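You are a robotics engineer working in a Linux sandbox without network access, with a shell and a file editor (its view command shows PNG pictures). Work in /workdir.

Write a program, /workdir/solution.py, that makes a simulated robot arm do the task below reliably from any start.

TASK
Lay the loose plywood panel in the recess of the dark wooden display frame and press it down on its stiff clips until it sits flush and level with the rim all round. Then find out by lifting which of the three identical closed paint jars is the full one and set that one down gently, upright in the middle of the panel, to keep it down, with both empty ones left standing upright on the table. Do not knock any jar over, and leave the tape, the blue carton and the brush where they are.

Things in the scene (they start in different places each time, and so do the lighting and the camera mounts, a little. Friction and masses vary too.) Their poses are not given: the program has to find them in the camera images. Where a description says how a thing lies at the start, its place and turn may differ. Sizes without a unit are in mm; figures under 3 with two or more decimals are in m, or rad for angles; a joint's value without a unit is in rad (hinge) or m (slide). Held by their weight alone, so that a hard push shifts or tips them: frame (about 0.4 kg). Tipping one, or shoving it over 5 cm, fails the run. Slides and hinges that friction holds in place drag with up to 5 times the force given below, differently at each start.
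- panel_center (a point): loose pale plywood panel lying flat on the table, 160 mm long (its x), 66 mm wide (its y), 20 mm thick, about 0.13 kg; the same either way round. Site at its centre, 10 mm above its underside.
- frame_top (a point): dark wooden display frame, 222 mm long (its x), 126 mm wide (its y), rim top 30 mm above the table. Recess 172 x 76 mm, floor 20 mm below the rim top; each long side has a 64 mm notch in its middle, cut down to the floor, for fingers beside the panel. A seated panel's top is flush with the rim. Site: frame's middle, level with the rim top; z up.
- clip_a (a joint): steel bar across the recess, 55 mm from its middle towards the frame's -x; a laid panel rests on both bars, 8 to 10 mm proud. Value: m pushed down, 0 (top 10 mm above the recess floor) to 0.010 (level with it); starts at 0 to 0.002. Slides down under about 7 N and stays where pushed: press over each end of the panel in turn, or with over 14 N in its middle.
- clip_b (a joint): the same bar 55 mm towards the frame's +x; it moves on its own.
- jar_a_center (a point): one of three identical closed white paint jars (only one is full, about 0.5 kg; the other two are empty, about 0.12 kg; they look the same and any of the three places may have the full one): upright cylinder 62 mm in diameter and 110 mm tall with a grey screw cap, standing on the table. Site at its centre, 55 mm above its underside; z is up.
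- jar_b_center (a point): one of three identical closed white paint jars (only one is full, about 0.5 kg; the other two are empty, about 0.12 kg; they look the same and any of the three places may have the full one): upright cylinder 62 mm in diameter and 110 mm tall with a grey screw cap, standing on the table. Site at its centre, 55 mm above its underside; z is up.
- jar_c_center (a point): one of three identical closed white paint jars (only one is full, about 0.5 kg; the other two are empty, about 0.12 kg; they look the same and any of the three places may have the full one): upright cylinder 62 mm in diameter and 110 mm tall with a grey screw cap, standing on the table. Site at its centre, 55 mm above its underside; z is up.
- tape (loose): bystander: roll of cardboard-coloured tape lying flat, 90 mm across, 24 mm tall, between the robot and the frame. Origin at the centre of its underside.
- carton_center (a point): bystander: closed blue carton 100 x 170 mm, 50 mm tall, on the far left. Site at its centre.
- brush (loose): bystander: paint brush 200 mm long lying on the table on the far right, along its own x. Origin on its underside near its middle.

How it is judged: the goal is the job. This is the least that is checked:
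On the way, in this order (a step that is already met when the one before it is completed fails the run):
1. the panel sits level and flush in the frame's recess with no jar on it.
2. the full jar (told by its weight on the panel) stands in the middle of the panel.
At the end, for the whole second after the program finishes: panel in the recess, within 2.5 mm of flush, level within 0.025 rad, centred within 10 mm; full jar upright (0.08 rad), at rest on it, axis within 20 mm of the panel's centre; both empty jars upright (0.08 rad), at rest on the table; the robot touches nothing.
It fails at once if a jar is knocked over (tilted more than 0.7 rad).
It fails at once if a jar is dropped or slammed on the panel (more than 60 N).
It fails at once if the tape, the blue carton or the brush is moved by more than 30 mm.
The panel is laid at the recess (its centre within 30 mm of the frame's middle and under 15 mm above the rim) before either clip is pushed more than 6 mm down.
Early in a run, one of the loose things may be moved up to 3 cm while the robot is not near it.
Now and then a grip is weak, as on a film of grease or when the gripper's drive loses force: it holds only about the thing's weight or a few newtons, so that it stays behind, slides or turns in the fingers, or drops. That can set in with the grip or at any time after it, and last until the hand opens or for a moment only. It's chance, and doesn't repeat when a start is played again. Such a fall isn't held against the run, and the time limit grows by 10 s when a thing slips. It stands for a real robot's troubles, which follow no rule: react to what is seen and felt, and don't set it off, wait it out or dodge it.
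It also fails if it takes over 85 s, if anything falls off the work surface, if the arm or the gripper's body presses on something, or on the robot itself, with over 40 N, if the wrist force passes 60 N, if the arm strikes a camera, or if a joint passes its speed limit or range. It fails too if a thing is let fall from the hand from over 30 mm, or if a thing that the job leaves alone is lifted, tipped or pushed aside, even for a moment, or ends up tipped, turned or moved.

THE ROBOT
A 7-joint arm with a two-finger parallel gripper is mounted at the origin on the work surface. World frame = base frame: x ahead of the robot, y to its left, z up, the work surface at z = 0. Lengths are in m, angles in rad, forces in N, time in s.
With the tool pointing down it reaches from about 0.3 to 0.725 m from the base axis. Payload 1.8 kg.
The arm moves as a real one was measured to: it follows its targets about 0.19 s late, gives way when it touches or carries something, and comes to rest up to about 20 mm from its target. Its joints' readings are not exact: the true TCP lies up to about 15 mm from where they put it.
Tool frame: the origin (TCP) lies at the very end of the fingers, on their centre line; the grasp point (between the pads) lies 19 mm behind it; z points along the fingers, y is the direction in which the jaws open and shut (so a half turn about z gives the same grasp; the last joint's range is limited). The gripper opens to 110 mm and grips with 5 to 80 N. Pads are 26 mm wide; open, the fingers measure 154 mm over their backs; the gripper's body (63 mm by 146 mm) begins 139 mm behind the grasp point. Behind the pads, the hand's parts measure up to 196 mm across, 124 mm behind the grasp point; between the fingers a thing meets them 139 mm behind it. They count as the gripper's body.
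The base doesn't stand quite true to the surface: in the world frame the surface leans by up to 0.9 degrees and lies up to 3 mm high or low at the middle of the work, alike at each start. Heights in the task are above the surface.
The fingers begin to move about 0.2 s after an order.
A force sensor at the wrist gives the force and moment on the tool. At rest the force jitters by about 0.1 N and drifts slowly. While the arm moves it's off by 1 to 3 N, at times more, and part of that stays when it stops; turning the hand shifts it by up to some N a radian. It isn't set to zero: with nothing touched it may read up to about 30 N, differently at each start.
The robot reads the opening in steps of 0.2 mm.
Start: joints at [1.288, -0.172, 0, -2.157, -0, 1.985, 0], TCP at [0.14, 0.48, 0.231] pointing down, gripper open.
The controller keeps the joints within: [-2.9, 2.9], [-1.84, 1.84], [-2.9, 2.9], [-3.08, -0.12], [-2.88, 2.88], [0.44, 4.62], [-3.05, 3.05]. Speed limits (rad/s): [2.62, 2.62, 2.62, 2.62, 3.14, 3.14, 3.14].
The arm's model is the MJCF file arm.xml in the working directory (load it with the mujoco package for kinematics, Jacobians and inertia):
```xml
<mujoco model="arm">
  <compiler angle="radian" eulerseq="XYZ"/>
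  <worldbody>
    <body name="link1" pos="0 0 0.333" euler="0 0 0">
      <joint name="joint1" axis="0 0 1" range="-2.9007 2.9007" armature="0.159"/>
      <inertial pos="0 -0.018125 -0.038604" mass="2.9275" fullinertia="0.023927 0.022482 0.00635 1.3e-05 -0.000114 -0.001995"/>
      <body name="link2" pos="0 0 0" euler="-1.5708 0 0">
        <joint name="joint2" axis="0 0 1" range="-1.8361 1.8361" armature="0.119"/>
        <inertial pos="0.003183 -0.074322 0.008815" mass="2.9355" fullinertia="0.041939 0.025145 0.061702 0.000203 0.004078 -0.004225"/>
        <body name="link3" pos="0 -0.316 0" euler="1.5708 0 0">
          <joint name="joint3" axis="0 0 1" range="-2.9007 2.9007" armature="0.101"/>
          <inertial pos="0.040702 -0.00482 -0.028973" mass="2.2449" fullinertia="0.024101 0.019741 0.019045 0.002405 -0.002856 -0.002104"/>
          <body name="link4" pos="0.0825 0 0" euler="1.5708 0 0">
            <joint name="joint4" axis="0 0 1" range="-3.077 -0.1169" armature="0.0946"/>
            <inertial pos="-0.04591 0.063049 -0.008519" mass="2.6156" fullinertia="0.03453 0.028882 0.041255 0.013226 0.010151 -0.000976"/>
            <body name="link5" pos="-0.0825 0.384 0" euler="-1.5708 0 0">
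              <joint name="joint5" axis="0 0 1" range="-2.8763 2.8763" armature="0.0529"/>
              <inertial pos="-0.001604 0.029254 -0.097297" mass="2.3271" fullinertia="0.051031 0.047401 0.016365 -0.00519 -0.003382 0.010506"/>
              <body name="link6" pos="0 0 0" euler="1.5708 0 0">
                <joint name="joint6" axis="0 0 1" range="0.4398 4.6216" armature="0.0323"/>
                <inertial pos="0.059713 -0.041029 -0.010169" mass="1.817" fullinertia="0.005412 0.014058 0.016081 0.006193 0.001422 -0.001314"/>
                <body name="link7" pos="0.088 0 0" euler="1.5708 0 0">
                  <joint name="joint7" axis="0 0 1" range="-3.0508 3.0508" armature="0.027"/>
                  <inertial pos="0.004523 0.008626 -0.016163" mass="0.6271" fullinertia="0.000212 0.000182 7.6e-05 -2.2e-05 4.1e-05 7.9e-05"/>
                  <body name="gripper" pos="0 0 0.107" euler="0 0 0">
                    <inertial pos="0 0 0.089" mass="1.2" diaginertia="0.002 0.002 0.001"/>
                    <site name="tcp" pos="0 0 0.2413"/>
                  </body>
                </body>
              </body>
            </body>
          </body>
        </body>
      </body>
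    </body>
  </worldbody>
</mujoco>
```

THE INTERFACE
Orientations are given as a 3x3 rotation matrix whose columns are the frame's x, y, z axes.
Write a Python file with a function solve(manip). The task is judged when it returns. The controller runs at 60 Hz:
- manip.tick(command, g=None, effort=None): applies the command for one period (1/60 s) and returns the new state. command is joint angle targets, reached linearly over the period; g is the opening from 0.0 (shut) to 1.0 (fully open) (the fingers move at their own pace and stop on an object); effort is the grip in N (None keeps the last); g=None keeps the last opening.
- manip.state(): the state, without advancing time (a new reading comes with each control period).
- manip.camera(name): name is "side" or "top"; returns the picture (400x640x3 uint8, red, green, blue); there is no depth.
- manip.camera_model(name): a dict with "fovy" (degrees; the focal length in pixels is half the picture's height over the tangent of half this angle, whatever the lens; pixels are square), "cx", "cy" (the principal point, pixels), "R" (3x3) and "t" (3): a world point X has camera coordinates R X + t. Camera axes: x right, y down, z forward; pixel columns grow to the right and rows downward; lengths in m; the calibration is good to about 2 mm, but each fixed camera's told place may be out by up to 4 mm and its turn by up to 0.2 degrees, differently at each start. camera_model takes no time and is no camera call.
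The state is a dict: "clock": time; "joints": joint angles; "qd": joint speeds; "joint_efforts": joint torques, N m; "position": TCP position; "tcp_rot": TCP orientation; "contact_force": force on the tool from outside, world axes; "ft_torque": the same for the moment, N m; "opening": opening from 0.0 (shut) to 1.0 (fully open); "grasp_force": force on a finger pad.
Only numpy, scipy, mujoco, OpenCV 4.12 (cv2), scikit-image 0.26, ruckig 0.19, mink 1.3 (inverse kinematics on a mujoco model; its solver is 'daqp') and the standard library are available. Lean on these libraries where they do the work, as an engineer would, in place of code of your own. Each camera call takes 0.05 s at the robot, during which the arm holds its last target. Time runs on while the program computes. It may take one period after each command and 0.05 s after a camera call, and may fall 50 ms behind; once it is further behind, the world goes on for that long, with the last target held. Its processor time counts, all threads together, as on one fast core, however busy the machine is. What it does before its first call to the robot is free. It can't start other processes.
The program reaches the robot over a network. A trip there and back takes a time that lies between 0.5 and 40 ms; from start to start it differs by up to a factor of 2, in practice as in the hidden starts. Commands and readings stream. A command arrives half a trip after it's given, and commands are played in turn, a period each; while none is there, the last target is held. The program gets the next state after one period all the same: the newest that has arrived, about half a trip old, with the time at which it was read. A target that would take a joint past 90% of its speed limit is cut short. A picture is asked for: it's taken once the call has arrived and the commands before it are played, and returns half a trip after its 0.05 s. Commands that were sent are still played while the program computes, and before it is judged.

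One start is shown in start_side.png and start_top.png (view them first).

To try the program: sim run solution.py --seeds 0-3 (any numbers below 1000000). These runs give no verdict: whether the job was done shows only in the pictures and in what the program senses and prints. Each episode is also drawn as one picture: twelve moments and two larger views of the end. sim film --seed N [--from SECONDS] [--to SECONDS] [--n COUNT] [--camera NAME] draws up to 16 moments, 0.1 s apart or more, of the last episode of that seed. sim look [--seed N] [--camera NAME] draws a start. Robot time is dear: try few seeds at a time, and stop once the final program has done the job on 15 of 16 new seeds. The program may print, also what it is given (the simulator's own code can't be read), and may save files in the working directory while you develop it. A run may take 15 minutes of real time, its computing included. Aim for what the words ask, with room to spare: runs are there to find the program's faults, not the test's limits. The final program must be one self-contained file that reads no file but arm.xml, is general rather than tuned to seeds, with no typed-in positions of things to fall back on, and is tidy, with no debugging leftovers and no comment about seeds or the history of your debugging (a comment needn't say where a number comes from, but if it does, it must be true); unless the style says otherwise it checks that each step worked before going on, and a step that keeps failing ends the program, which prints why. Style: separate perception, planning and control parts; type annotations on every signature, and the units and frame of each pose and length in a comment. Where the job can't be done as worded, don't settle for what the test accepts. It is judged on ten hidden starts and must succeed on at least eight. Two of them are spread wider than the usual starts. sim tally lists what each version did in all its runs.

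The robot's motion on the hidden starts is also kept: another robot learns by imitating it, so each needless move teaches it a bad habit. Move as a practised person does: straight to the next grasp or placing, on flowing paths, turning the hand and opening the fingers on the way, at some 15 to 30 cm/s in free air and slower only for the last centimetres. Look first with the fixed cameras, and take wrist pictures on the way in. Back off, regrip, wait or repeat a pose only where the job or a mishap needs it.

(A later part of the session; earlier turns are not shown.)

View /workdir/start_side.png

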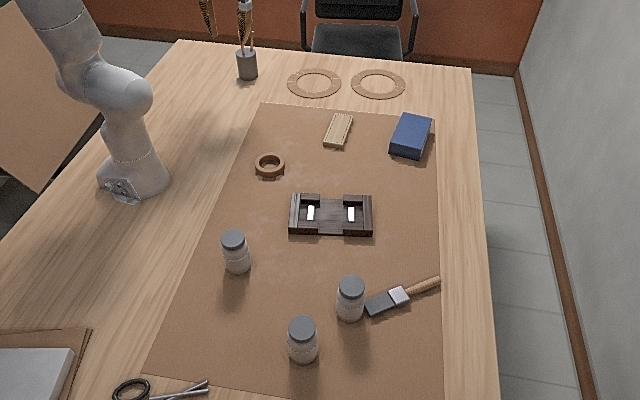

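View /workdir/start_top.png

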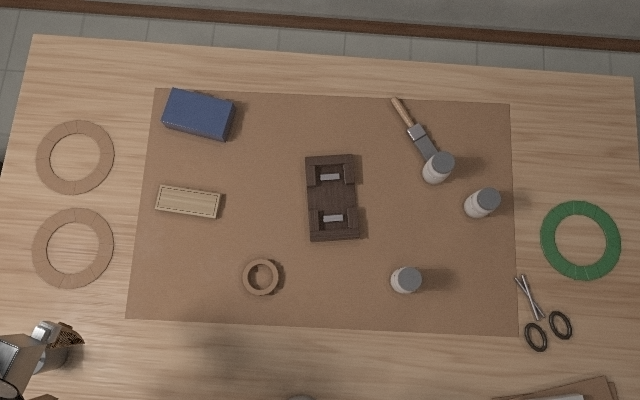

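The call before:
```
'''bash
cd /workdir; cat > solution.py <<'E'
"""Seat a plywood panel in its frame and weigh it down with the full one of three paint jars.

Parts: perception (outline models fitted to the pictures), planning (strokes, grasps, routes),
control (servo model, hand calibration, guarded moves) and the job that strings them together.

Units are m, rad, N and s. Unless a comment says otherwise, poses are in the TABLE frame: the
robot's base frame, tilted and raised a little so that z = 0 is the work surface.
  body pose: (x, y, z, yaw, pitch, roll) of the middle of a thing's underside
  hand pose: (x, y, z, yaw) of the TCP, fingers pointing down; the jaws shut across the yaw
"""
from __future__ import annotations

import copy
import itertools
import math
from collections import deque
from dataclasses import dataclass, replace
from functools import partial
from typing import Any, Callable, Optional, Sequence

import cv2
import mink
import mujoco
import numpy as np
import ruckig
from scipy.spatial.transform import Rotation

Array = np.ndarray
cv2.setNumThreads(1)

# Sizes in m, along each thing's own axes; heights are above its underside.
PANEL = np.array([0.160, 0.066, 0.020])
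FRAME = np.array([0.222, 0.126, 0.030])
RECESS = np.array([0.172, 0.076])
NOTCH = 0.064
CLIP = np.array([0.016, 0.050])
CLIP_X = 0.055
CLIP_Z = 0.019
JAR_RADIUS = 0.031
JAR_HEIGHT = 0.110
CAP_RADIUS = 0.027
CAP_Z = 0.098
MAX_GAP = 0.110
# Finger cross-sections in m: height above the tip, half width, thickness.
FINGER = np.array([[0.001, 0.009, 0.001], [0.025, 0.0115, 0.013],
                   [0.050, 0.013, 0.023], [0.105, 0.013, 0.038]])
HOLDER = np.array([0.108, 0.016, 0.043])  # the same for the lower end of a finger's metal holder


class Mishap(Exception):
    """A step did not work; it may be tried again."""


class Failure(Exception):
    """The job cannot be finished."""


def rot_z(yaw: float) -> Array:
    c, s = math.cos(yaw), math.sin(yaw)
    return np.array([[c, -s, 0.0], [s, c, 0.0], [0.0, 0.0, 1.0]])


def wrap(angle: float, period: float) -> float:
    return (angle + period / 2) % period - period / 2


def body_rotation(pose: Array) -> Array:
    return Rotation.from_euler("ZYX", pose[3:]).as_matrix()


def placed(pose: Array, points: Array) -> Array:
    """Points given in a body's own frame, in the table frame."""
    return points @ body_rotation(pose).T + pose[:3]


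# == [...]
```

            parts.append(line(b, a, LUMA, 0.005))
        else:
            rim = line(b + up, a + up, LUMA, 0.005)
            parts.append(rim.where(abs(rim.points[:, 0]) > NOTCH / 2 + 0.012))
    return Outline.join(parts)


def jar_shape(camera: Camera) -> Outline:
    """The jar's silhouette and the lower rim of its cap."""
    near = math.atan2(camera.eye[1], camera.eye[0])
    side = rot_z(near) @ [0, JAR_RADIUS, 0]
    foot, shoulder = np.array([0, 0, 0.005]), np.array([0, 0, 0.080])
    return Outline.join([arc(CAP_RADIUS, JAR_HEIGHT, near + math.pi, 1.25, WARMTH),
                         arc(CAP_RADIUS, CAP_Z, near, 1.2, LUMA),
                         arc(JAR_RADIUS, 0.002, near, 1.3, WARMTH),
                         line(shoulder + side, foot + side, WARMTH, 0.007),
                         line(foot - side, shoulder - side, WARMTH, 0.007)])


def hand_solids(gap: float) -> list[Array]:
    """Corners (m from the TCP, z up, jaws along y) of both fingers, both holders and the body."""
    def finger(side: int, sections: Array) -> Array:
        return np.array([[sign * width, side * (gap / 2 + back * thickness), height]
                         for height, width, thickness in sections for sign in (-1, 1) for back in (0, 1)])

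    holder = np.array([HOLDER, HOLDER + [0.05, 0, 0]])
    body = np.array(list(itertools.product((-0.032, 0.032), (-0.075, 0.075), (0.158, 0.40))))
    return [finger(side, part) for part in (FINGER, holder) for side in (-1, 1)] + [body]


def finger_shape(gap: float, camera: Camera) -> Outline:
    """The silhouettes of the orange fingers and the line where the nearer one meets its holder."""
    solids = hand_solids(gap)
    flat = [camera.project(solid).astype(np.float32) for solid in solids]
    hulls = [cv2.convexHull(points) for points in flat]
    parts = []
    for k in range(2):
        ring = solids[k][cv2.convexHull(flat[k], clockwise=True, returnPoints=False).ravel()]
        edges = Outline.join([line(b, a, BLUE, 0.004) for a, b in zip(ring, np.roll(ring, -1, axis=0))
                              if min(a[2], b[2]) < FINGER[-1, 0] and np.linalg.norm(a - b) > 0.008])
        seen = [all(cv2.pointPolygonTest(hull, tuple(pixel), True) < -1 for hull in hulls[:k] + hulls[k + 1:])
                for pixel in camera.project(edges.points)]
        parts.append(edges.where(np.array(seen)))
    if abs(camera.eye[1]) > 0.6 * abs(camera.eye[0]):
        side = np.sign(camera.eye[1])
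        corner = np.array([side * FINGER[-1, 1], side * (gap / 2 + HOLDER[2]), HOLDER[0]])
        parts.append(line(corner, corner * [-1, 1, 1], BLUE, 0.0015))
    return Outline.join(parts)


def jar_solid(pose: Array) -> Array:
    ring = arc(JAR_RADIUS, 0.0, 0.0, math.pi, LUMA).points[::3] + pose[:3]
    return np.vstack([ring, ring + [0, 0, JAR_HEIGHT]])


def panel_solid(pose: Array) -> Array:
    return placed(pose, np.array([a for z in (0.0, PANEL[2]) for a, _ in box_sides(PANEL, 0.0, z)]))


# ---- Fitting outlines to pictures


@dataclass(frozen=True)
class Fit:
    value: Array
    support: float  # share of the unhidden outline that lies on a clear edge


@dataclass(frozen=True)
class Sighting:
    """One outline in one picture; camera(values) is the camera in the body's own frame."""

    picture: Picture
    outline: Outline
    camera: Callable[[Array], Camera]

    def pixels_and_normals(self, values: Array) -> tuple[Array, Array]:
        camera = self.camera(values)
        pixels = camera.project(self.outline.points)
        along = camera.project(self.outline.points + 1e-4 * self.outline.tangents) - pixels
        return pixels, along[:, ::-1] * [1, -1] / np.linalg.norm(along, axis=1, keepdims=True)

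    def jacobian(self, values: Array, free: Array) -> Array:
        """Pixels of motion across each edge sample per unit of each free value."""
        pixels, normals = self.pixels_and_normals(values)
        moved = [self.camera(values + 1e-5 * unit).project(self.outline.points) - pixels
                 for unit in np.eye(len(values))[free]]
        return np.einsum("kni,ni->nk", np.array(moved), normals) / 1e-5

    def strength(self, pixels: Array, normals: Array) -> Array:
        """Edge strength (1 is clear) at trial pixels, one row of them per sample."""
        step = np.zeros(pixels.shape[:2], np.float32)
        for channel in np.unique(self.outline.channels):
            rows = self.outline.channels == channel
            for sign in (-1, 1):
                at = (pixels[rows] + sign * 0.7 * normals[rows, None]).astype(np.float32)
                step[rows] += sign * cv2.remap(self.picture.channels[channel], at, None, cv2.INTER_CUBIC,
                                               borderMode=cv2.BORDER_REPLICATE)
        return step * self.picture.is_clear(pixels) / EDGE_CONTRAST[self.outline.channels, None]

    def best_shift(self, values: Array, reach: int) -> Array:
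        """The whole-pixel shift of the outline that puts most of it on edges."""
        pixels, normals = self.pixels_and_normals(values)
        shifts = np.array(list(itertools.product(range(-reach, reach + 1), repeat=2)))
        strength = self.strength(pixels[:, None] + shifts, normals)
        return shifts[np.tanh(np.maximum(strength, -0.3) / 2).sum(axis=0).argmax()]

    def match(self, values: Array, shift: Array, reach: float) -> Array:
        """Per sample: distance to the strongest edge nearby (pixels), trust in it, visibility."""
        pixels, normals = self.pixels_and_normals(values)
        offsets = np.arange(-reach, reach + 0.01, 0.25)
        strength = self.strength((pixels + shift)[:, None] + offsets[:, None] * normals[:, None], normals)
        peak = strength.argmax(axis=1)
        inner = np.clip(peak, 2, len(offsets) - 3)
        a, b, c = (strength[np.arange(len(pixels)), inner + k] for k in (-2, 0, 2))
        fraction = np.clip(0.25 * (c - a) / np.maximum(2 * b - a - c, 1e-6), -0.3, 0.3)
        visible = self.picture.is_clear((pixels + shift)[:, None])[:, 0]
        return np.array([offsets[inner] + fraction + normals @ shift,
                         np.clip(b, 0, 1) * (peak == inner) * visible, visible])


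def fit_edges(sightings: Sequence[Sighting], start: Array, spread: Array, search: int) -> Fit:
    """Robust Gauss-Newton fit, after a search over whole-pixel shifts of up to `search`."""
    values, free = start.astype(float), spread > 0
    prior = spread[free] ** -2.0
    shifts = [sighting.best_shift(values, search) for sighting in sightings]
    rows = np.vstack([sighting.jacobian(values, free) for sighting in sightings])
    for reach in (2.5, 2.0, 1.75, 1.75):
        offset, trust, visible = np.hstack([s.match(values, shift, reach) for s, shift in zip(sightings, shifts)])
        weight = trust
        for _ in range(4):
            step = np.linalg.solve(rows.T * weight @ rows + np.diag(prior),
                                   rows.T @ (weight * offset) + prior * (start - values)[free])
            miss = offset - rows @ step
            weight = trust / (1 + (miss / 0.5) ** 2)
        values[free] += step
        shifts = [np.zeros(2)] * len(sightings)
    return Fit(values, float(trust @ (abs(miss) < 0.9) / max(visible.sum(), 0.3 * len(visible))))


def locate(pictures: Sequence[Picture], shape: Shape, pose: Array, spread: Array, reach: float,
           turns: Sequence[float] = (0.0,)) -> Fit:
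    """Fit a body that lies within `reach` (m) of a pose, trying each of some extra turns (rad)."""
    camera = pictures[0].camera
    search = math.ceil(reach * camera.focal / np.linalg.norm(camera.eye - pose[:3]))
    fits = []
    for turn in turns:
        start = pose + [0, 0, 0, turn, 0, 0]
        sightings = [Sighting(p, shape(p.camera.for_body(start)), p.camera.for_body) for p in pictures]
        fits.append(fit_edges(sightings, start, spread, search))
        if fits[-1].support > 0.9:
            break
    return max(fits, key=lambda fit: fit.support)


def table_frame(lean: Array) -> tuple[Array, Array]:
    """Axes and origin of the table frame in the base frame, for a lean like TABLE_LEAN."""
    rot = Rotation.from_rotvec([lean[0], lean[1], 0]).as_matrix()
    return rot, np.array([0.5, 0, lean[2]]) - rot @ [0.5, 0, 0]


@dataclass
class Scene:
    """What is known of the cell: cameras and body poses in the table frame."""

    table: tuple[Array, Array]
    cameras: dict[str, Camera]
    frame: Array
    panel: Array
    jars: list[Array]


def find_panel(top: Picture) -> Fit:
    return locate([top], panel_shape, detect_panel(top), SLIDES_AND_TURNS, 0.006, (0.0, -0.04, 0.04))


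def find_jars(pictures: Sequence[Picture]) -> list[Array]:
    fits = [locate(pictures, jar_shape, pose, SLIDES, 0.016) for pose in detect_jars(pictures, 5)]
    jars: list[Array] = []
    for fit in sorted(fits, key=lambda fit: -fit.support):
        if fit.support > 0.42 and all(math.dist(fit.value[:2], jar[:2]) > 0.05 for jar in jars):
            jars.append(fit.value)
    return jars[:3]


def survey(top: Picture, side: Picture) -> Scene:
    """Find everything in pictures whose cameras are in the base frame, then adjust the table,
    both cameras and all poses together until the two pictures agree."""
    frame = locate([top], frame_shape, detect_frame(top), SLIDES_AND_TURNS, 0.008)
    panel, jars = find_panel(top), find_jars([top, side])
    if frame.support < 0.4 or panel.support < 0.5 or len(jars) < 3:
        raise Mishap("the frame, the panel and three jars are not all in sight")
    pictures = (top, side)
    shapes = [frame_shape, panel_shape] + [jar_shape] * 3
    poses = [frame.value, panel.value] + jars
    first_pose = 15  # the values are: lean (3), errors of each camera (6), body poses (6 each)

    def table_camera(k: int, values: Array) -> Camera:
        return pictures[k].camera.nudged(values[3 + 6 * k:9 + 6 * k]).reframed(*table_frame(values[:3]))

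    def body_camera(k: int, body: int, values: Array) -> Camera:
        return table_camera(k, values).for_body(values[first_pose:].reshape(-1, 6)[body])

    sightings = [Sighting(picture, shape(picture.camera.for_body(pose)), partial(body_camera, k, body))
                 for k, picture in enumerate(pictures) for body, (shape, pose) in enumerate(zip(shapes, poses))]
    start = np.concatenate([TABLE_LEAN, np.zeros(12)] + poses)
    spread = np.concatenate([[0.001] * 3, [0.002] * 12] + [SLIDES_AND_TURNS] * 2 + [SLIDES] * 3)
    values = fit_edges(sightings, start, spread, 5).value
    poses = list(values[first_pose:].reshape(-1, 6))
    return Scene(table_frame(values[:3]), {"top": table_camera(0, values), "side": table_camera(1, values)},
                 poses[0], poses[1], poses[2:])


# ======================================================================================
# Planning
# ======================================================================================

PERIOD = 1 / 60
CRUISE, BRISK, CREEP = 0.27, 0.18, 0.035  # m/s: across the table, up and down, into contact
TURN_RATE = 1.3  # rad/s
WRIST_RANGE = 2.7  # rad that plans let the last joint turn either way
REACH = (0.30, 0.76)  # m from the base axis


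def stroke(delta: Array, speed: float, bow: Optional[Array] = None) -> Array:
    """A jerk-limited move by `delta` (a hand pose difference), as its offset from its goal in each
    period. `bow` (x, y in m) bends the straight line: it is how far the middle is displaced."""
    bow = np.zeros(4) if bow is None else np.r_[bow, 0, 0]
    length = max(float(np.linalg.norm(delta[:3]) + 2 * np.linalg.norm(bow)), 0.005)
    turn = max(abs(delta[3]), 0.02)
    wish = ruckig.InputParameter(1)
    wish.target_position = [1.0]
    wish.max_velocity = [min(speed / length, TURN_RATE / turn)]
    wish.max_acceleration = [min(0.8 / length, 4.0 / turn)]
    wish.max_jerk = [min(5.0 / length, 25.0 / turn)]
    profile = ruckig.Trajectory(1)
    ruckig.Ruckig(1).calculate(wish, profile)
    times = np.arange(PERIOD, profile.duration + PERIOD, PERIOD).clip(max=profile.duration)
    done = np.array([profile.at_time(time)[0] for time in times])
    return (done - 1) * delta + 4 * done * (1 - done) * bow


def wrist_angle(xy: Array, yaw: float) -> float:
    """The last joint's angle with the hand at this place and yaw."""
    return math.atan2(xy[1], xy[0]) - yaw


def panel_grasp_yaw(hand: Array, panel: Array, frame: Array) -> float:
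    """Of the equal grasps, the one with the least turning from here to the panel to the frame."""
    options = []
    for half_turns in range(-2, 3):
        pick = panel[3] + half_turns * math.pi
        lay = pick + wrap(frame[3] - pick, math.pi)
        if max(abs(wrist_angle(panel, pick)), abs(wrist_angle(frame, lay))) < WRIST_RANGE - 0.6:
            options.append((abs(pick - hand[3]) + abs(lay - pick), pick))
    return min(options, default=(0.0, wrap(panel[3], math.pi)))[1]


def finger_clearance(xy: Array, yaw: float, gap: float, jars: Sequence[Array]) -> float:
    """Least level distance (m) between the fingers of a hand at this place and some jars."""
    half = np.array([FINGER[-1, 1], gap / 2 + FINGER[-1, 2]])
    offsets = [(jar[:2] - xy[:2]) @ rot_z(yaw)[:2, :2] for jar in jars]
    return min((float(np.linalg.norm(np.maximum(abs(offset) - half, 0))) - JAR_RADIUS
                for offset in offsets), default=1.0)


def jar_grasp_yaw(hand_yaw: float, jar: Array, gap: float, others: Sequence[Array]) -> float:
    """The yaw nearest the present one that keeps the fingers well clear of the other jars."""
    def cost(yaw: float) -> float:
        return abs(yaw - hand_yaw) + 150 * max(0.025 - finger_clearance(jar, yaw, gap, others), 0)

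    yaws = hand_yaw + np.linspace(-math.pi, math.pi, 73)
    return min((yaw for yaw in yaws if abs(wrist_angle(jar, yaw)) < WRIST_RANGE - 0.6), key=cost)


def weighing_order(jars: Sequence[Array], frame: Array) -> tuple[int, ...]:
    """The order with the shortest way, on average, from the frame to the full jar and back."""
    def mean_way(order: tuple[int, ...]) -> float:
        stops = np.array([frame[:2]] + [jars[k][:2] for k in order])
        return float(np.linalg.norm(np.diff(stops, axis=0), axis=1).cumsum().mean())

    return min(itertools.permutations(range(len(jars))), key=mean_way)


def carry_bow(start: Array, goal: Array, others: Sequence[Array]) -> Optional[Array]:
    """The least bow (see stroke) that takes a held jar round the others; None if there is none."""
    grid = np.arange(-0.20, 0.201, 0.01)
    bows = np.array(list(itertools.product(grid, grid)))
    done = np.linspace(0, 1, 30)[:, None]
    paths = start[:2] + done * (goal[:2] - start[:2]) + 4 * done * (1 - done) * bows[:, None]
    radii = np.linalg.norm(paths, axis=2)
    usable = (radii.min(axis=1) > min(REACH[0], radii[0, 0])) & (radii.max(axis=1) <= max(REACH[1], radii[0, 0]))
    for jar in others:
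        distance = np.linalg.norm(paths - jar[:2], axis=2)
        usable &= distance.min(axis=1) > min(2 * JAR_RADIUS + 0.030, *(distance[0, [0, -1]] - 0.003))
    if not usable.any():
        return None
    return bows[usable][np.linalg.norm(bows[usable], axis=1).argmin()]


# ======================================================================================
# Control
# ======================================================================================

# The arm's servo, identified from its motion: a spring and a damper at each joint (N m/rad,
# N m s/rad) and at the flange (along, then about, each axis), and dry friction (N m).
JOINT_STIFFNESS = np.array([40.0, 30.0, 50.0, 25.0, 35.0, 25.0, 10.0])
JOINT_DAMPING = np.array([4.9, 7.1, 5.0, 5.8, 3.0, 2.4, 1.2])
FLANGE_STIFFNESS = np.repeat([430.0, 15.0], 3)
FLANGE_DAMPING = np.repeat([37.0, 1.8], 3)
JOINT_FRICTION = np.array([0.75, 1.09, 0.8, 0.85, 0.5, 0.62, 0.36])
SERVO_DELAY = 6  # periods from a command to the reading that shows it
HAND_WEIGHT = 3.8  # N of the hand's weight that the servo does not bear by itself
GIVE = 0.00017  # m per N that the fingertips yield upward, unseen by the joints
JOINT_OFFSETS = np.zeros(7)
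BUMP_FORCE = 14.0  # N that stop a move through free air


class Kinematics:
    """The arm's model. Positions here are in the base frame."""

    def __init__(self) -> None:
        self.model = mujoco.MjModel.from_xml_path("arm.xml")
        self.data = mujoco.MjData(self.model)
        self.config = mink.Configuration(self.model)
        self.reach = mink.FrameTask("tcp", "site", position_cost=1.0, orientation_cost=0.5)
        self.elbow_up = mink.PostureTask(self.model, cost=np.array([0, 0, 0.3, 0, 0.3, 0, 0]))
        self.elbow_up.set_target(np.zeros(7))
        self.limits = [mink.ConfigurationLimit(self.model, min_distance_from_limits=0.1)]

    def tcp(self, joints: Array) -> tuple[Array, Array, Array]:
        """Position, rotation and position Jacobian of the TCP."""
        self.data.qpos[:] = joints
        mujoco.mj_forward(self.model, self.data)
        jacobian = np.zeros((3, 7))
        mujoco.mj_jacSite(self.model, self.data, jacobian, None, self.model.site("tcp").id)
        site = self.data.site("tcp")
        return site.xpos.copy(), site.xmat.reshape(3, 3).copy(), jacobian

    def servo(self, joints: Array, accel: Array) -> tuple[Array, Array, Array, Array]:
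        """Joint stiffness and damping matrices, torques for `accel` and for 1 N upward at the TCP."""
        lift = self.tcp(joints)[2][2]
        flange, inertial = np.zeros((6, 7)), np.zeros(7)
        mujoco.mj_jacBody(self.model, self.data, flange[:3], flange[3:], self.model.body("gripper").id)
        mujoco.mj_mulM(self.model, self.data, inertial, accel)
        return (np.diag(JOINT_STIFFNESS) + flange.T * FLANGE_STIFFNESS @ flange,
                np.diag(JOINT_DAMPING) + flange.T * FLANGE_DAMPING @ flange, inertial, lift)

    def inverse(self, near: Array, position: Array, yaw: float, rounds: int) -> Array:
        down = mink.SO3.from_matrix(rot_z(yaw) @ np.diag([1.0, -1.0, -1.0]))
        self.reach.set_target(mink.SE3.from_rotation_and_translation(down, position))
        self.config.update(near)
        for _ in range(rounds):
            step = mink.solve_ik(self.config, [self.reach, self.elbow_up], 1.0, "daqp",
                                 damping=1e-5, limits=self.limits)
            self.config.integrate_inplace(np.clip(step, -0.5, 0.5), 1.0)
        return self.config.q


class Calibration:
    """Kalman filter for where the TCP truly is, less where the joint readings put it. Its state is
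    the joints' offsets (rad) and a small shift (m) and slope of the table frame."""

    def __init__(self, kinematics: Kinematics) -> None:
        self.kinematics = kinematics
        self.state = np.r_[JOINT_OFFSETS, np.zeros(5)]
        self.covariance = np.diag(np.r_[[0.005] * 7, [0.004] * 3, [0.002] * 2] ** 2)

    def basis(self, joints: Array) -> Array:
        position, _, jacobian = self.kinematics.tcp(joints)
        return np.c_[jacobian, np.eye(3), np.outer([0, 0, 1], position[:2] - [0.5, 0])]

    def error(self, joints: Array) -> Array:
        return self.basis(joints) @ self.state

    def update(self, joints: Array, directions: Array, surprise: Array, noise: Array) -> None:
        """Take in how far (m) the TCP was found from its estimate along some directions."""
        rows = directions @ self.basis(joints)
        spread = rows @ self.covariance @ rows.T + np.diag(noise ** 2)
        if surprise @ np.linalg.solve(spread, surprise) < 4.0 ** 2:
            gain = self.covariance @ rows.T @ np.linalg.inv(spread)
            self.state = self.state + gain @ surprise
            self.covariance = self.covariance - gain @ rows @ self.covariance


class Arm:
    """Plays overlapping strokes on the robot. Its methods take and give true hand poses; `goal`
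    and `ahead` are hand poses as the joint readings have them."""

    def __init__(self, manip: Any, kinematics: Kinematics, table: tuple[Array, Array]) -> None:
        self.manip, self.kinematics, self.table = manip, kinematics, table
        self.calibration = Calibration(kinematics)
        self.state = manip.state()
        self.opening: Optional[float] = None  # share of MAX_GAP
        self.effort: Optional[float] = None  # N
        self.load = 0.0  # N, the weight of what is held
        self.push = 0.0  # N, downward
        self.trim = np.zeros(7)  # N m
        self.friction = np.zeros(7)  # N m
        self.forces = deque([self.state["contact_force"]], maxlen=30)
        self.zero = self.force(1, np.zeros(3))
        self.halt(self.reading())

    # ---- Senses

    @property
    def gap(self) -> float:
        return self.state["opening"] * MAX_GAP

    def reading(self) -> Array:
        joints = self.state["joints"]
        position, rot, _ = self.kinematics.tcp(joints)
        rough = joints[0] + joints[2] - joints[6]
        yaw = rough + wrap(math.atan2(rot[1, 0], rot[0, 0]) - rough, 2 * math.pi)
        return np.r_[(position - self.table[1]) @ self.table[0], yaw]

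    def true_pose(self, reading: Array) -> Array:
        return reading + np.r_[self.calibration.error(self.state["joints"]), 0]

    def pose(self) -> Array:
        return self.true_pose(self.reading()) + [0, 0, GIVE * max(self.force(2)[2], 0), 0]

    def target(self) -> Array:
        """The hand pose at which the strokes under way will end."""
        return self.goal + np.r_[self.calibration.error(self.joints_for(self.goal, 6)), 0]

    def force(self, periods: int, zero: Optional[Array] = None) -> Array:
        """Mean force on the tool over the last periods, since the sensor was last zeroed."""
        return np.mean(list(self.forces)[-periods:], axis=0) - (self.zero if zero is None else zero)

    def zero_force(self, periods: int = 5) -> None:
        self.zero = self.zero + self.force(periods)

    # ---- Servo

    def joints_for(self, reading: Array, rounds: int) -> Array:
        position = self.table[0] @ reading[:3] + self.table[1]
        return self.kinematics.inverse(self.path[-1], position, reading[3], rounds)

    def halt(self, reading: Array) -> None:
        """Drop all strokes and hold a pose close to the present one."""
        self.goal, self.ahead = reading, np.zeros((0, 4))
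        self.path = deque([self.state["joints"]], maxlen=SERVO_DELAY + 1)
        self.path.extend([self.joints_for(reading, 3)] * self.path.maxlen)

    def step(self) -> None:
        """One period: command the target that makes the soft servo give the torque the path needs."""
        joints = self.joints_for(self.goal + self.ahead[:1].sum(axis=0), 2)
        self.ahead = self.ahead[1:]
        self.path.append(joints)
        speed = (joints - self.path[-2]) / PERIOD
        accel = (joints - 2 * self.path[-2] + self.path[-3]) / PERIOD ** 2
        stiffness, damping, inertial, lift = self.kinematics.servo(joints, accel)
        error = np.zeros(7) if self.push else self.tracking_error()
        self.trim = np.clip(self.trim + 1.5 * PERIOD * stiffness @ error.clip(-0.005, 0.005), -1.2, 1.2)
        moving = np.tanh(speed / 0.01)
        friction = JOINT_FRICTION * (moving + 0.85 * (1 - abs(moving)) * np.tanh(error / 0.003))
        self.friction += 0.4 * (friction - self.friction)
        torque = (damping @ speed + inertial + self.friction + self.trim
                  + lift * (HAND_WEIGHT + self.load - self.push))
        command = joints + 0.6 * error + np.linalg.solve(stiffness, torque)
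        self.state = self.manip.tick(command, self.opening, self.effort)
        self.forces.append(self.state["contact_force"])

    def tracking_error(self) -> Array:
        """Joint error (rad), leaving out what a slightly different delay or noise would explain."""
        error = self.path[0] - self.state["joints"]
        speed = (self.path[1] - self.path[0]) / PERIOD
        error = error - speed * np.clip(error @ speed / (speed @ speed + 1e-3), -0.03, 0.03)
        return error - error.clip(-0.0004, 0.0004)

    def wait(self, seconds: float) -> None:
        for _ in range(round(seconds / PERIOD)):
            self.step()

    # ---- Moves

    def set_gap(self, gap: float, effort: Optional[float] = None) -> None:
        self.opening, self.effort = gap / MAX_GAP, effort

    def begin(self, pose: Sequence[float], speed: float, bow: Optional[Array] = None) -> None:
        """Start a stroke to a hand pose, on top of whatever is left of earlier strokes."""
        goal = np.array(pose, float)
        goal[:3] -= self.calibration.error(self.joints_for(goal, 6))
        self.begin_by(goal - self.goal, speed, bow)

    def begin_by(self, delta: Sequence[float], speed: float, bow: Optional[Array] = None) -> None:
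        shorter, self.ahead = sorted([self.ahead, stroke(np.array(delta), speed, bow)], key=len)
        self.ahead[:len(shorter)] += shorter
        self.goal = self.goal + delta

    def distance_left(self) -> float:
        return float(np.linalg.norm(self.ahead[:1, :3]))

    def run(self, within: float = 0.0, watch: Optional[Callable[[], None]] = None) -> None:
        """Play the strokes until the goal is within a distance (m); stop at a bump."""
        while len(self.ahead) and self.distance_left() >= within:
            self.step()
            if np.linalg.norm(self.force(3)) > BUMP_FORCE:
                self.halt(self.reading())
                raise Mishap("the hand bumped into something")
            if watch:
                watch()

    def lower(self, pose: Sequence[float], depth: float, margin: float) -> bool:
        """Go down to a hand pose and up to `depth` (m) further, creeping from `margin` (m) above
        it. Stop, and return True, on touching something."""
        self.begin(np.add(pose, [0, 0, margin, 0]), BRISK)
        creeping = False
        while len(self.ahead):
            if not creeping and len(self.ahead) < 10:
                self.begin_by([0, 0, -margin - depth, 0], CREEP)
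                creeping = True
            self.step()
            if self.force(2)[2] > 3.5 + self.load + 3.0 * np.linalg.norm(self.state["qd"]):
                self.halt(np.r_[self.goal[:2], self.reading()[2], self.goal[3]])
                return True
        return False

    def press(self, force: float) -> None:
        """Bear down ever harder, until the tool has felt `force` (N) and has stopped sinking."""
        heights: deque[float] = deque(maxlen=7)
        for _ in range(round(4.0 / PERIOD)):
            short = force + 2.0 - self.force(2)[2]
            self.push = float(np.clip(self.push + np.clip(4.0 * short, -45, 45) * PERIOD, 8.0, force + 25))
            self.step()
            heights.append(self.pose()[2])
            if short < 3.0 and len(heights) == heights.maxlen and heights[0] - heights[-1] < 0.0003:
                return

    def ease_off(self) -> None:
        for self.push in np.linspace(self.push, 0, 12):
            self.step()


# ======================================================================================
# The job
# ======================================================================================

TRIES = 4
PANEL_GAP, JAR_GAP, PRESS_GAP = 0.092, 0.094, 0.010  # m between the open fingers
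PANEL_GRIP, JAR_GRIP = 60.0, 45.0  # N
PANEL_WEIGHT, EMPTY_WEIGHT, FULL_WEIGHT = 1.3, 1.2, 4.9  # N
PANEL_TIP_Z, JAR_TIP_Z = 0.003, 0.042  # m from a thing's underside up to the tips that grasp it
PANEL_CARRY_Z, JAR_CARRY_Z = 0.065, 0.050  # m, height of a carried thing's underside
OVER_JARS_Z = 0.140  # m, TCP height that clears the jars
WEIGHING_LIFT = 0.020  # m
PRESS_X = 0.060  # m from the frame's middle
PRESS_FORCE = 44.0  # N, enough for the stiffest clip
NUDGE = 0.036  # m within which to look for a thing that may have been moved


class Job:
    def __init__(self, manip: Any) -> None:
        self.manip = manip
        kinematics = Kinematics()
        self.scene = self.first_look()
        self.arm = Arm(manip, kinematics, self.scene.table)
        self.home = self.arm.pose()
        self.panel_laid = False
        self.weights: dict[int, float] = {}  # N, by jar

    def run(self) -> None:
        self.attempt("seat the panel", self.seat_panel, self.recover_panel)
        self.attempt("stand the full jar on the panel", self.weigh_down_panel, self.recover_jars)

    def attempt(self, name: str, step: Callable[[], None], recover: Callable[[], None]) -> None:
        for earlier_tries in range(TRIES):
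            try:
                if earlier_tries:
                    recover()
                return step()
            except Mishap as mishap:
                print(f"trying to {name}: {mishap}")
        self.let_go()
        raise Failure(f"could not {name} in {TRIES} tries")

    # ---- Looking

    def first_look(self) -> Scene:
        for _ in range(TRIES):
            shots = {name: self.manip.camera(name) for name in ("top", "side")}
            try:
                return survey(*(Picture(Camera.from_model(self.manip.camera_model(name), len(rgb)), rgb)
                                for name, rgb in shots.items()))
            except Mishap as mishap:
                print(f"looking over the table: {mishap}")
        raise Failure("could not make out the scene")

    def look(self, name: str = "side") -> Picture:
        picture = Picture(self.scene.cameras[name], self.manip.camera(name))
        self.arm.state = self.manip.state()
        return picture

    def pause_and_look(self) -> Picture:
        """At the end of a stroke: check where the fingers are; return a picture without the hand."""
        arm = self.arm
        arm.wait(0.05)
        picture = self.look()
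        hand = np.r_[arm.pose(), 0, 0]
        fit = locate([picture], partial(finger_shape, arm.gap), hand, SLIDES, 0.016)
        if fit.support > 0.5:
            ray = hand[:3] - picture.camera.eye
            across = np.cross(ray, [0, 0, 1])
            directions = np.array([v / np.linalg.norm(v) for v in (across, np.cross(ray, across))])
            arm.calibration.update(arm.state["joints"], directions, directions @ (fit.value - hand)[:3],
                                   np.array([0.001, 0.002]))
        arm.step()
        arm.zero_force(2)
        return picture.without([placed(np.r_[arm.pose(), 0, 0], solid) for solid in hand_solids(arm.gap)])

    def behind_jars(self, picture: Picture, pose: Array) -> Picture:
        """The picture without the jars that stand nearer the camera than a body pose."""
        eye = picture.camera.eye[:2]
        return picture.without([jar_solid(jar) for jar in self.scene.jars
                                if math.dist(jar[:2], eye) < math.dist(pose[:2], eye) - 0.02])

    def track(self, picture: Picture, shape: Shape, pose: Array, spread: Array) -> Fit:
        """Find a thing again, even if it was moved a little."""
        picture = self.behind_jars(picture, pose)
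        fit = locate([picture], shape, pose, spread, NUDGE)
        if fit.support < 0.6 and spread[3]:
            fit = locate([picture], shape, pose, spread, NUDGE, (0.0, -0.1, 0.1, -0.2, 0.2))
        return fit

    def track_frame(self, picture: Picture) -> None:
        fit = self.track(picture, frame_shape, self.scene.frame, SLIDES_AND_TURNS)
        if fit.support > 0.55:
            self.scene.frame = fit.value

    def track_jar(self, picture: Picture, k: int) -> bool:
        fit = self.track(picture, jar_shape, self.scene.jars[k], SLIDES)
        if fit.support > 0.5:
            self.scene.jars[k] = fit.value
        return fit.support > 0.5

    def note_touch(self, height: float, noise: float) -> None:
        """The fingertips rest on something of known height (m)."""
        self.arm.calibration.update(self.arm.state["joints"], np.array([[0, 0, 1.0]]),
                                    np.array([height - self.arm.pose()[2]]), np.array([noise]))

    # ---- Grasping

    def grasp(self, width: float, effort: float) -> None:
        """Shut the fingers on a thing of this width (m)."""
        arm = self.arm
        arm.set_gap(0.0, effort)
        arm.wait(0.2)
        arm.zero_force(8)
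        for _ in range(round(0.8 / PERIOD)):
            arm.step()
            if arm.state["grasp_force"] > 0.8 * effort:
                break
        arm.wait(0.05)
        if abs(arm.gap - width) > 0.008:
            raise Mishap(f"the fingers shut to {1000 * arm.gap:.0f} mm, not {1000 * width:.0f} mm")

    def check_held(self, width: float) -> None:
        if self.arm.gap < width - 0.010:
            self.arm.halt(self.arm.reading())
            raise Mishap("the thing slipped out of the fingers")

    def release(self, gap: float) -> None:
        arm = self.arm
        arm.load = 0.0
        arm.set_gap(gap)
        for _ in range(round(0.6 / PERIOD)):
            arm.step()
            if arm.gap > gap - 0.012 and arm.state["grasp_force"] < 1.0:
                break

    def let_go(self) -> None:
        """After a mishap: put down whatever is held, where it is, and open the fingers."""
        arm = self.arm
        arm.halt(arm.reading())
        if arm.push:
            arm.ease_off()
        arm.wait(0.15)
        if arm.opening == 0.0 and arm.gap > 0.03:
            if arm.load:
                here = arm.target()
                arm.lower(here, here[2] - self.grasp_height + 0.003, 0.0)
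            self.release(min(arm.gap + 0.026, MAX_GAP))
        arm.load = 0.0
        arm.zero_force()

    def rise(self, height: float, within: float = 0.0) -> None:
        self.arm.begin_by([0, 0, max(height - self.arm.target()[2], 0.0), 0], BRISK)
        self.arm.run(within)

    def stand_aside(self) -> list[Picture]:
        """Take the arm out of the cameras' way and return both pictures."""
        self.rise(OVER_JARS_Z, 0.03)
        self.arm.begin(self.home, CRUISE)
        self.arm.run()
        return [self.look("top"), self.look("side")]

    # ---- The panel

    def seat_panel(self) -> None:
        if not self.panel_laid:
            self.lay_panel(self.pick_panel())
        self.press_panel()

    def pick_panel(self) -> Array:
        """Grasp the panel; return the hand pose, as the joints read it, at which it was grasped."""
        arm, scene = self.arm, self.scene
        yaw = panel_grasp_yaw(arm.pose(), scene.panel, scene.frame)
        hover = np.r_[scene.panel[:2], scene.panel[2] + 0.055, yaw]
        arm.set_gap(PANEL_GAP)
        if math.dist(arm.pose()[:2], hover[:2]) > 0.05:
            arm.begin(hover + [0, 0, 0.04, 0], CRUISE)
            arm.run(0.07)
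        arm.begin(hover, BRISK)
        arm.run()
        picture = self.pause_and_look()
        fit = self.track(picture, panel_shape, scene.panel, SLIDES_AND_TURNS)
        if fit.support < 0.5:
            raise Mishap("the panel is not where it was")
        scene.panel = fit.value
        self.track_frame(picture)

        grasp = np.r_[scene.panel[:3], yaw + wrap(scene.panel[3] - yaw, math.pi)]
        self.line_up(grasp)
        if arm.lower(grasp, 0.015, 0.012) and not scene.panel[2]:
            self.note_touch(0.0, 0.0007)
        arm.begin_by([0, 0, PANEL_TIP_Z, 0], CREEP)
        self.grasp(PANEL[1], PANEL_GRIP)
        self.grasp_height = arm.pose()[2] - scene.panel[2]
        arm.load = PANEL_WEIGHT
        return arm.reading()

    def line_up(self, pose: Array) -> None:
        """Shift over a hand pose; a small shift is left to merge with the descent that follows."""
        self.arm.begin(np.r_[pose[:2], self.arm.target()[2], pose[3]], BRISK)
        self.arm.run(0.006)

    def lay_panel(self, grasped_at: Array) -> None:
        arm, scene = self.arm, self.scene
        watch = partial(self.check_held, PANEL[1])
        tip = self.grasp_height
        yaw = grasped_at[3] + wrap(scene.frame[3] - grasped_at[3], math.pi)
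        carry = max(PANEL_CARRY_Z, scene.panel[2] + 0.03)
        arm.begin_by([0, 0, carry - scene.panel[2], 0], BRISK)
        arm.run(0.6 * (carry - scene.panel[2]), watch)
        arm.begin([*scene.frame[:2], carry + tip, yaw], CRUISE)
        arm.run(0.04, watch)
        arm.begin([*scene.frame[:2], FRAME[2] + 0.014 + tip, yaw], BRISK)
        arm.run(watch=watch)
        for _ in range(3):
            picture = self.pause_and_look()
            hand = arm.pose()
            held = np.r_[hand - [0, 0, tip, 0], 0, 0]
            fit = locate([self.behind_jars(picture, held)], panel_shape, held, SWINGS_IN_HAND, 0.02)
            if fit.support < 0.5:
                raise Mishap("the panel has shifted in the fingers")
            self.track_frame(picture.without([panel_solid(fit.value)]))
            miss = scene.frame - fit.value
            laid = hand + [miss[0], miss[1], CLIP_Z - held[2], wrap(miss[3], math.pi)]
            self.line_up(laid)
            arm.lower(laid, 0.016, 0.008)
            watch()
            if arm.pose()[2] - laid[2] < 0.005:
                self.release(PANEL[1] + 0.016)
                self.panel_laid = True
                return
            print("the panel caught on the rim")
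            arm.begin_by([0, 0, 0.008, 0], BRISK)
            arm.run(watch=watch)
        raise Mishap("the panel does not go into the recess")

    def press_panel(self) -> None:
        """Press over one clip, over the other, and over the first again: while one end is still
        up, the other end meets the recess floor before its clip is fully down."""
        arm, scene = self.arm, self.scene
        yaw = arm.pose()[3] + wrap(scene.frame[3] - arm.pose()[3], math.pi)
        proud = CLIP_Z + PANEL[2]
        first = min(weighing_order(scene.jars, scene.frame)[:1])
        ends = sorted((placed(scene.frame, np.array([x, 0, 0])) for x in (-PRESS_X, PRESS_X)),
                      key=lambda end: math.dist(end[:2], scene.jars[first][:2]))
        for end, top in ((ends[0], proud), (ends[1], proud), (ends[0], FRAME[2] + 0.002)):
            self.rise(proud + 0.016, 0.014)
            arm.set_gap(PRESS_GAP)
            arm.begin([*end[:2], arm.target()[2], yaw], CRUISE)
            arm.run(0.012)
            while arm.gap > PRESS_GAP + 0.035:
                arm.step()
            if not arm.lower([*end[:2], top, yaw], 0.016, 0.005) or arm.pose()[2] > proud + 0.006:
                raise Mishap("the panel is not lying in the recess")
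            arm.press(PRESS_FORCE)
            height = arm.pose()[2]
            if height > FRAME[2] + 0.006:
                raise Mishap(f"an end of the panel stays {1000 * (height - FRAME[2]):.0f} mm proud")
            self.note_touch(FRAME[2], 0.002)
            arm.ease_off()

    def recover_panel(self) -> None:
        self.let_go()
        scene = self.scene
        self.panel_laid = False
        self.rise(scene.panel[2] + 0.075)
        picture = self.pause_and_look()
        if not scene.panel[2] and math.dist(self.arm.pose()[:2], scene.panel[:2]) < 0.1:
            fit = self.track(picture, panel_shape, scene.panel, SLIDES_AND_TURNS)
            if fit.support > 0.75:
                scene.panel = fit.value
                return
        top, side = self.stand_aside()
        rough = find_panel(top).value
        fit = locate([top, self.behind_jars(side, rough)], panel_shape, rough, TUMBLES, 0.024)
        if fit.support < 0.5:
            raise Mishap("the panel is not in sight")
        scene.panel = fit.value
        if scene.panel[2] < 0.004:
            scene.panel[[2, 4, 5]] = 0.0
        self.track_frame(side.without([panel_solid(scene.panel)]))
        corners = (panel_solid(scene.panel)[:4] - scene.frame[:3]) @ body_rotation(scene.frame)
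        self.panel_laid = bool(np.all(abs(corners) < [*(RECESS / 2 + 0.002), CLIP_Z + 0.006]))
        if self.panel_laid:
            self.arm.set_gap(PRESS_GAP)
            self.arm.begin([*scene.frame[:2], OVER_JARS_Z, wrap(scene.frame[3], math.pi)], CRUISE)
            self.arm.run(0.02)

    # ---- The jars

    def weigh_down_panel(self) -> None:
        scene = self.scene
        picture = self.look()
        hand = np.r_[self.arm.pose(), 0, 0]
        picture = picture.without([placed(hand, solid) for solid in hand_solids(self.arm.gap)])
        for k in range(3):
            self.track_jar(picture, k)
        threshold = (EMPTY_WEIGHT + FULL_WEIGHT) / 2
        full = [k for k, weight in self.weights.items() if weight > threshold]
        for k in full or [k for k in weighing_order(scene.jars, scene.frame) if k not in self.weights]:
            self.pick_jar(k)
            weight = self.weigh_jar()
            print(f"jar {k + 1} weighs {weight:.1f} N")
            if weight > threshold:
                self.weights[k] = weight
                return self.place_jar(k)
            self.put_back_jar()
            self.weights[k] = weight
        self.weights.clear()
        raise Mishap("no jar felt full")

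    def pick_jar(self, k: int) -> None:
        arm, jars = self.arm, self.scene.jars
        others, hand = jars[:k] + jars[k + 1:], arm.pose()
        yaw = jar_grasp_yaw(hand[3], jars[k], JAR_GAP, others)
        height = OVER_JARS_Z + max(jar[2] for jar in jars)
        room = min(math.dist(hand[:2], jar[:2]) for jar in jars) - JAR_RADIUS - 0.09
        self.rise(height, 0.032 + float(np.clip(0.7 * room, 0.0, 0.06)))
        arm.begin([*jars[k][:2], height, yaw], CRUISE)
        arm.run(0.8 * arm.distance_left())
        arm.set_gap(JAR_GAP)
        arm.run()
        if not self.track_jar(self.pause_and_look(), k):
            raise Mishap("a jar is not where it was")
        grasp = np.r_[jars[k][:2], jars[k][2] + JAR_TIP_Z, yaw]
        self.line_up(grasp)
        arm.begin(grasp, BRISK)
        arm.run()
        self.grasp(2 * JAR_RADIUS, JAR_GRIP)
        self.grasp_height = JAR_TIP_Z

    def weigh_jar(self) -> float:
        """Lift the grasped jar a little; return its weight (N)."""
        arm = self.arm
        arm.load = (EMPTY_WEIGHT + FULL_WEIGHT) / 2
        arm.begin_by([0, 0, WEIGHING_LIFT, 0], BRISK)
        arm.run(watch=partial(self.check_held, 2 * JAR_RADIUS))
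        arm.wait(0.3)
        arm.load = float(np.clip(-arm.force(10)[2], 0.5, 8.0))
        arm.zero_force(10)
        return arm.load

    def put_back_jar(self) -> None:
        """Meeting the table at the height of the grasp proves that the jar did hang in the air."""
        arm = self.arm
        spot = arm.target() - [0, 0, WEIGHING_LIFT, 0]
        touched = arm.lower(spot, 0.010, 0.005)
        slid = not touched or arm.pose()[2] - spot[2] > 0.008
        self.release(JAR_GAP)
        if slid:
            raise Mishap("the jar slid in the fingers while it was weighed")

    def place_jar(self, k: int) -> None:
        arm, scene = self.arm, self.scene
        watch = partial(self.check_held, 2 * JAR_RADIUS)
        hand = arm.pose()
        lifted = scene.jars[k] + [0, 0, WEIGHING_LIFT, 0, 0, 0]
        picture = self.look().without([placed(np.r_[hand, 0, 0], solid) for solid in hand_solids(arm.gap)])
        fit = locate([self.behind_jars(picture, lifted)], jar_shape, lifted, RISES, 0.016)
        if fit.support > 0.5 and fit.value[2] < lifted[2] - 0.012:
            raise Mishap("the jar slid in the fingers")
        bow = carry_bow(hand, scene.frame, scene.jars[:k] + scene.jars[k + 1:])
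        carry = JAR_CARRY_Z if bow is not None else JAR_HEIGHT + 0.02
        arm.begin_by([0, 0, max(carry - lifted[2], 0.0), 0], BRISK)
        arm.run(0.025, watch)
        arm.begin([*scene.frame[:2], arm.target()[2], hand[3]], CRUISE, bow)
        arm.run(0.015, watch)
        if not arm.lower([*scene.frame[:2], FRAME[2] + JAR_TIP_Z, hand[3]], 0.012, 0.007):
            print("the jar slid in the fingers as it was set down")
        self.release(JAR_GAP)
        scene.jars[k] = np.r_[scene.frame[:2], FRAME[2], 0, 0, 0]
        self.rise(FRAME[2] + OVER_JARS_Z)
        if not self.track_jar(self.pause_and_look(), k):
            raise Mishap("the jar is not to be seen on the panel")
        miss = math.dist(scene.jars[k][:2], scene.frame[:2])
        if miss > 0.011:
            raise Mishap(f"the jar stands {1000 * miss:.0f} mm from the middle")
        print(f"done: the full jar stands {1000 * miss:.0f} mm from the frame's middle")

    def recover_jars(self) -> None:
        self.let_go()


def solve(manip: Any) -> None:
    try:
        Job(manip).run()
    except Failure as failure:
        print(f"giving up: {failure}")
E
cat > dev/wrap.py <<'E'

import pickle as _pk, time as _tm, traceback as _tb
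_solve=solve; _L=dict(log=[],pics=[],ev=[],fits=[]); _G={}
def _hook(cls,name,post):
    f=getattr(cls,name)
    def g(self,*a,**k):
        t=self.manip.state()["clock"] if hasattr(self,"manip") else 0
        r=f(self,*a,**k); post(self,t,r,*a); return r
    setattr(cls,name,g)
def _ev(name,**k): _L["ev"].append(dict(k,name=name,t=_G["m"].state()["clock"]))
_hook(Arm,"step",lambda s,t,r:_L["log"].append(dict(s.state,wanted=s.goal+s.ahead[:1].sum(0),reading=s.reading(),pose=s.pose(),push=s.push,F=s.force(1),trim=s.trim,gcmd=s.opening,load=s.load)))
_hook(Job,"look",lambda s,t,r,*a:_L["pics"].append(dict(t=t,name=a[0] if a else "side",rgb=r.rgb.astype(np.uint8),state=s.arm.state,reading=s.arm.reading(),pose=s.arm.pose())))
_hook(Job,"first_look",lambda s,t,r:_L.update(table=r.table,cams={k:vars(c) for k,c in r.cameras.items()},frame=r.frame,panel=r.panel,jars=list(r.jars)))
_hook(Arm,"lower",lambda s,t,r,*a:_ev("lower",touched=r,aim=np.array(a[0]),pose=s.pose(),reading=s.reading(),q=s.state["joints"],F=s.force(2)))
_hook(Arm,"press",lambda s,t,r,*a:_ev("press",pose=s.pose(),reading=s.reading(),q=s.state["joints"],F=s.force(2)))
_loc=locate
def locate(p,shape,pose,*a):
    r=_loc(p,shape,pose,*a); _L["fits"].append(dict(pic=len(_L["pics"])-1,shape=getattr(shape,"__name__","finger"),start=pose.copy(),value=r.value.copy(),support=r.support)); return r
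def solve(manip):
    _G["m"]=manip
    try: _solve(manip)
    except Exception: print(_tb.format_exc())
    _L["end"]={c:manip.camera(c) for c in("top","side")}
    fn="/workdir/data/tmp_%d.pkl"%_tm.time_ns(); _pk.dump(_L,open(fn,"wb")); print("SAVED",fn)
E
cat > dev/go.sh <<'E'
cd /workdir; cat solution.py dev/wrap.py > dev/logged.py; python dev/run.py dev/logged.py $1 r
E
cat > dev/t5.py <<'E'
import sys,pickle,time,glob; sys.path.insert(0,".")
from solution import *
np.set_printoptions(precision=3,suppress=True,linewidth=200)
for s in range(24):
    d=pickle.load(open(f"data/s_{s}.pkl","rb"))
    P=[Picture(Camera.from_model(d[c+"_m"],400),d[c]) for c in("top","side")]
    t=time.process_time(); sc=survey(*P); t=time.process_time()-t
    Q=[Picture(sc.cameras[c],d[c]) for c in("top","side")]
    o=[]
    for sh,p,sp in[(frame_shape,sc.frame,SLIDES_AND_TURNS),(panel_shape,sc.panel,SLIDES_AND_TURNS)]+[(jar_shape,j,SLIDES) for j in sc.jars]:
        f=[locate([q],sh,p,sp,NUDGE) for q in Q]; o.append("%.2f %.2f %4.1f|"%(f[0].support,f[1].support,1e3*math.dist(f[0].value[:2],f[1].value[:2])))
    print(s,"%.2f"%t,*o)
E
python dev/t5.py
```

```text
0 0.21 0.98 0.96  0.6| 1.00 0.88  0.2| 0.97 0.92  0.3| 0.89 0.94  0.2| 0.90 0.89  1.3|
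1 0.21 0.77 0.92  1.5| 1.00 0.79  1.1| 0.99 0.96  0.5| 0.90 0.99  0.4| 0.94 0.93  0.7|
2 0.22 0.81 0.89  0.7| 1.00 0.98  0.5| 0.89 0.96  0.4| 0.85 0.90  0.6| 0.86 0.96  1.1|
3 0.21 0.81 0.92  0.8| 1.00 0.98  1.3| 0.81 0.92  0.2| 0.83 0.85  0.5| 0.73 0.87  0.3|
4 0.22 0.72 0.89  0.6| 0.96 0.94  0.8| 0.93 0.96  0.3| 0.94 0.85  0.7| 0.81 0.83  0.8|
5 0.22 0.92 0.95  1.3| 1.00 0.90  0.4| 0.86 0.91  0.8| 0.79 0.94  0.8| 0.94 0.90  0.8|
6 0.22 0.74 0.98  1.0| 1.00 0.90  0.9| 0.92 0.88  0.6| 0.90 0.80  0.8| 0.79 0.94  1.1|
7 0.22 0.93 0.87  1.2| 1.00 0.92  1.2| 0.90 1.00  0.3| 0.71 0.97  0.6| 0.85 0.88  0.2|
8 0.20 0.73 0.96  0.8| 1.00 0.98  1.3| 0.81 0.77  0.5| 0.75 0.89  0.2| 0.72 0.78  0.7|
9 0.21 0.92 1.00  1.0| 1.00 0.96  0.2| 0.92 0.87  0.9| 0.81 0.82  0.9| 0.96 0.87  0.3|
10 0.21 0.66 0.99  0.9| 1.00 1.00  0.3| 0.76 0.91  0.8| 0.79 0.78  0.3| 0.93 0.85  0.7|
11 0.20 0.79 1.00  0.3| 0.94 0.92  0.7| 0.82 0.82  0.2| 0.83 0.82  0.4| 0.77 0.75  0.2|
12 0.21 0.67 1.00  3.8| 0.87 0.93  0.5| 0.89 0.99  0.3| 0.78 0.99  0.6| 0.90 0.97  0.7|
13 0.21 0.79 0.95  0.9| 1.00 0.92  0.6| 0.88 0.79  0.1| 0.92 0.92  1.3| 0.76 0.84  0.1|
14 0.22 0.74 0.90  0.8| 1.00 0.89  0.8| 0.84 0.96  0.2| 0.72 0.89  0.9| 0.86 0.90  0.3|
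15 0.22 0.88 1.00  0.7| 1.00 0.96  1.8| 0.92 1.00  0.1| 0.82 0.92  0.7| 0.80 0.97  0.9|
16 0.23 0.90 0.99  0.8| 0.79 0.72  2.7| 0.76 0.86  0.3| 0.77 0.94  0.8| 0.76 0.92  0.6|
17 0.22 0.67 0.79  1.0| 1.00 0.98  0.5| 0.96 0.93  0.4| 0.88 0.97  0.4| 0.90 0.88  0.6|
18 0.22 0.97 0.97  0.9| 1.00 1.00  0.2| 0.97 0.91  0.6| 0.87 0.96  1.2| 0.84 0.94  1.1|
19 0.21 0.79 1.00  0.3| 1.00 0.96  1.0| 0.78 0.97  0.1| 0.84 0.96  0.0| 0.80 0.97  0.4|
20 0.21 0.75 0.92  1.0| 0.94 0.96  2.4| 0.86 0.93  0.3| 1.00 0.80  0.4| 0.83 0.91  0.7|
21 0.21 0.93 0.98  1.4| 1.00 0.96  1.4| 0.84 0.97  0.6| 0.81 0.87  0.4| 0.78 0.96  1.1|
22 0.20 0.88 0.87  0.9| 1.00 0.95  0.9| 0.76 0.87  0.7| 0.85 0.84  0.4| 0.82 0.89  0.5|
23 0.21 0.97 0.80  0.7| 1.00 0.97  0.9| 0.78 0.88  0.6| 0.71 0.93  0.6| 0.66 0.91  0.3|
```

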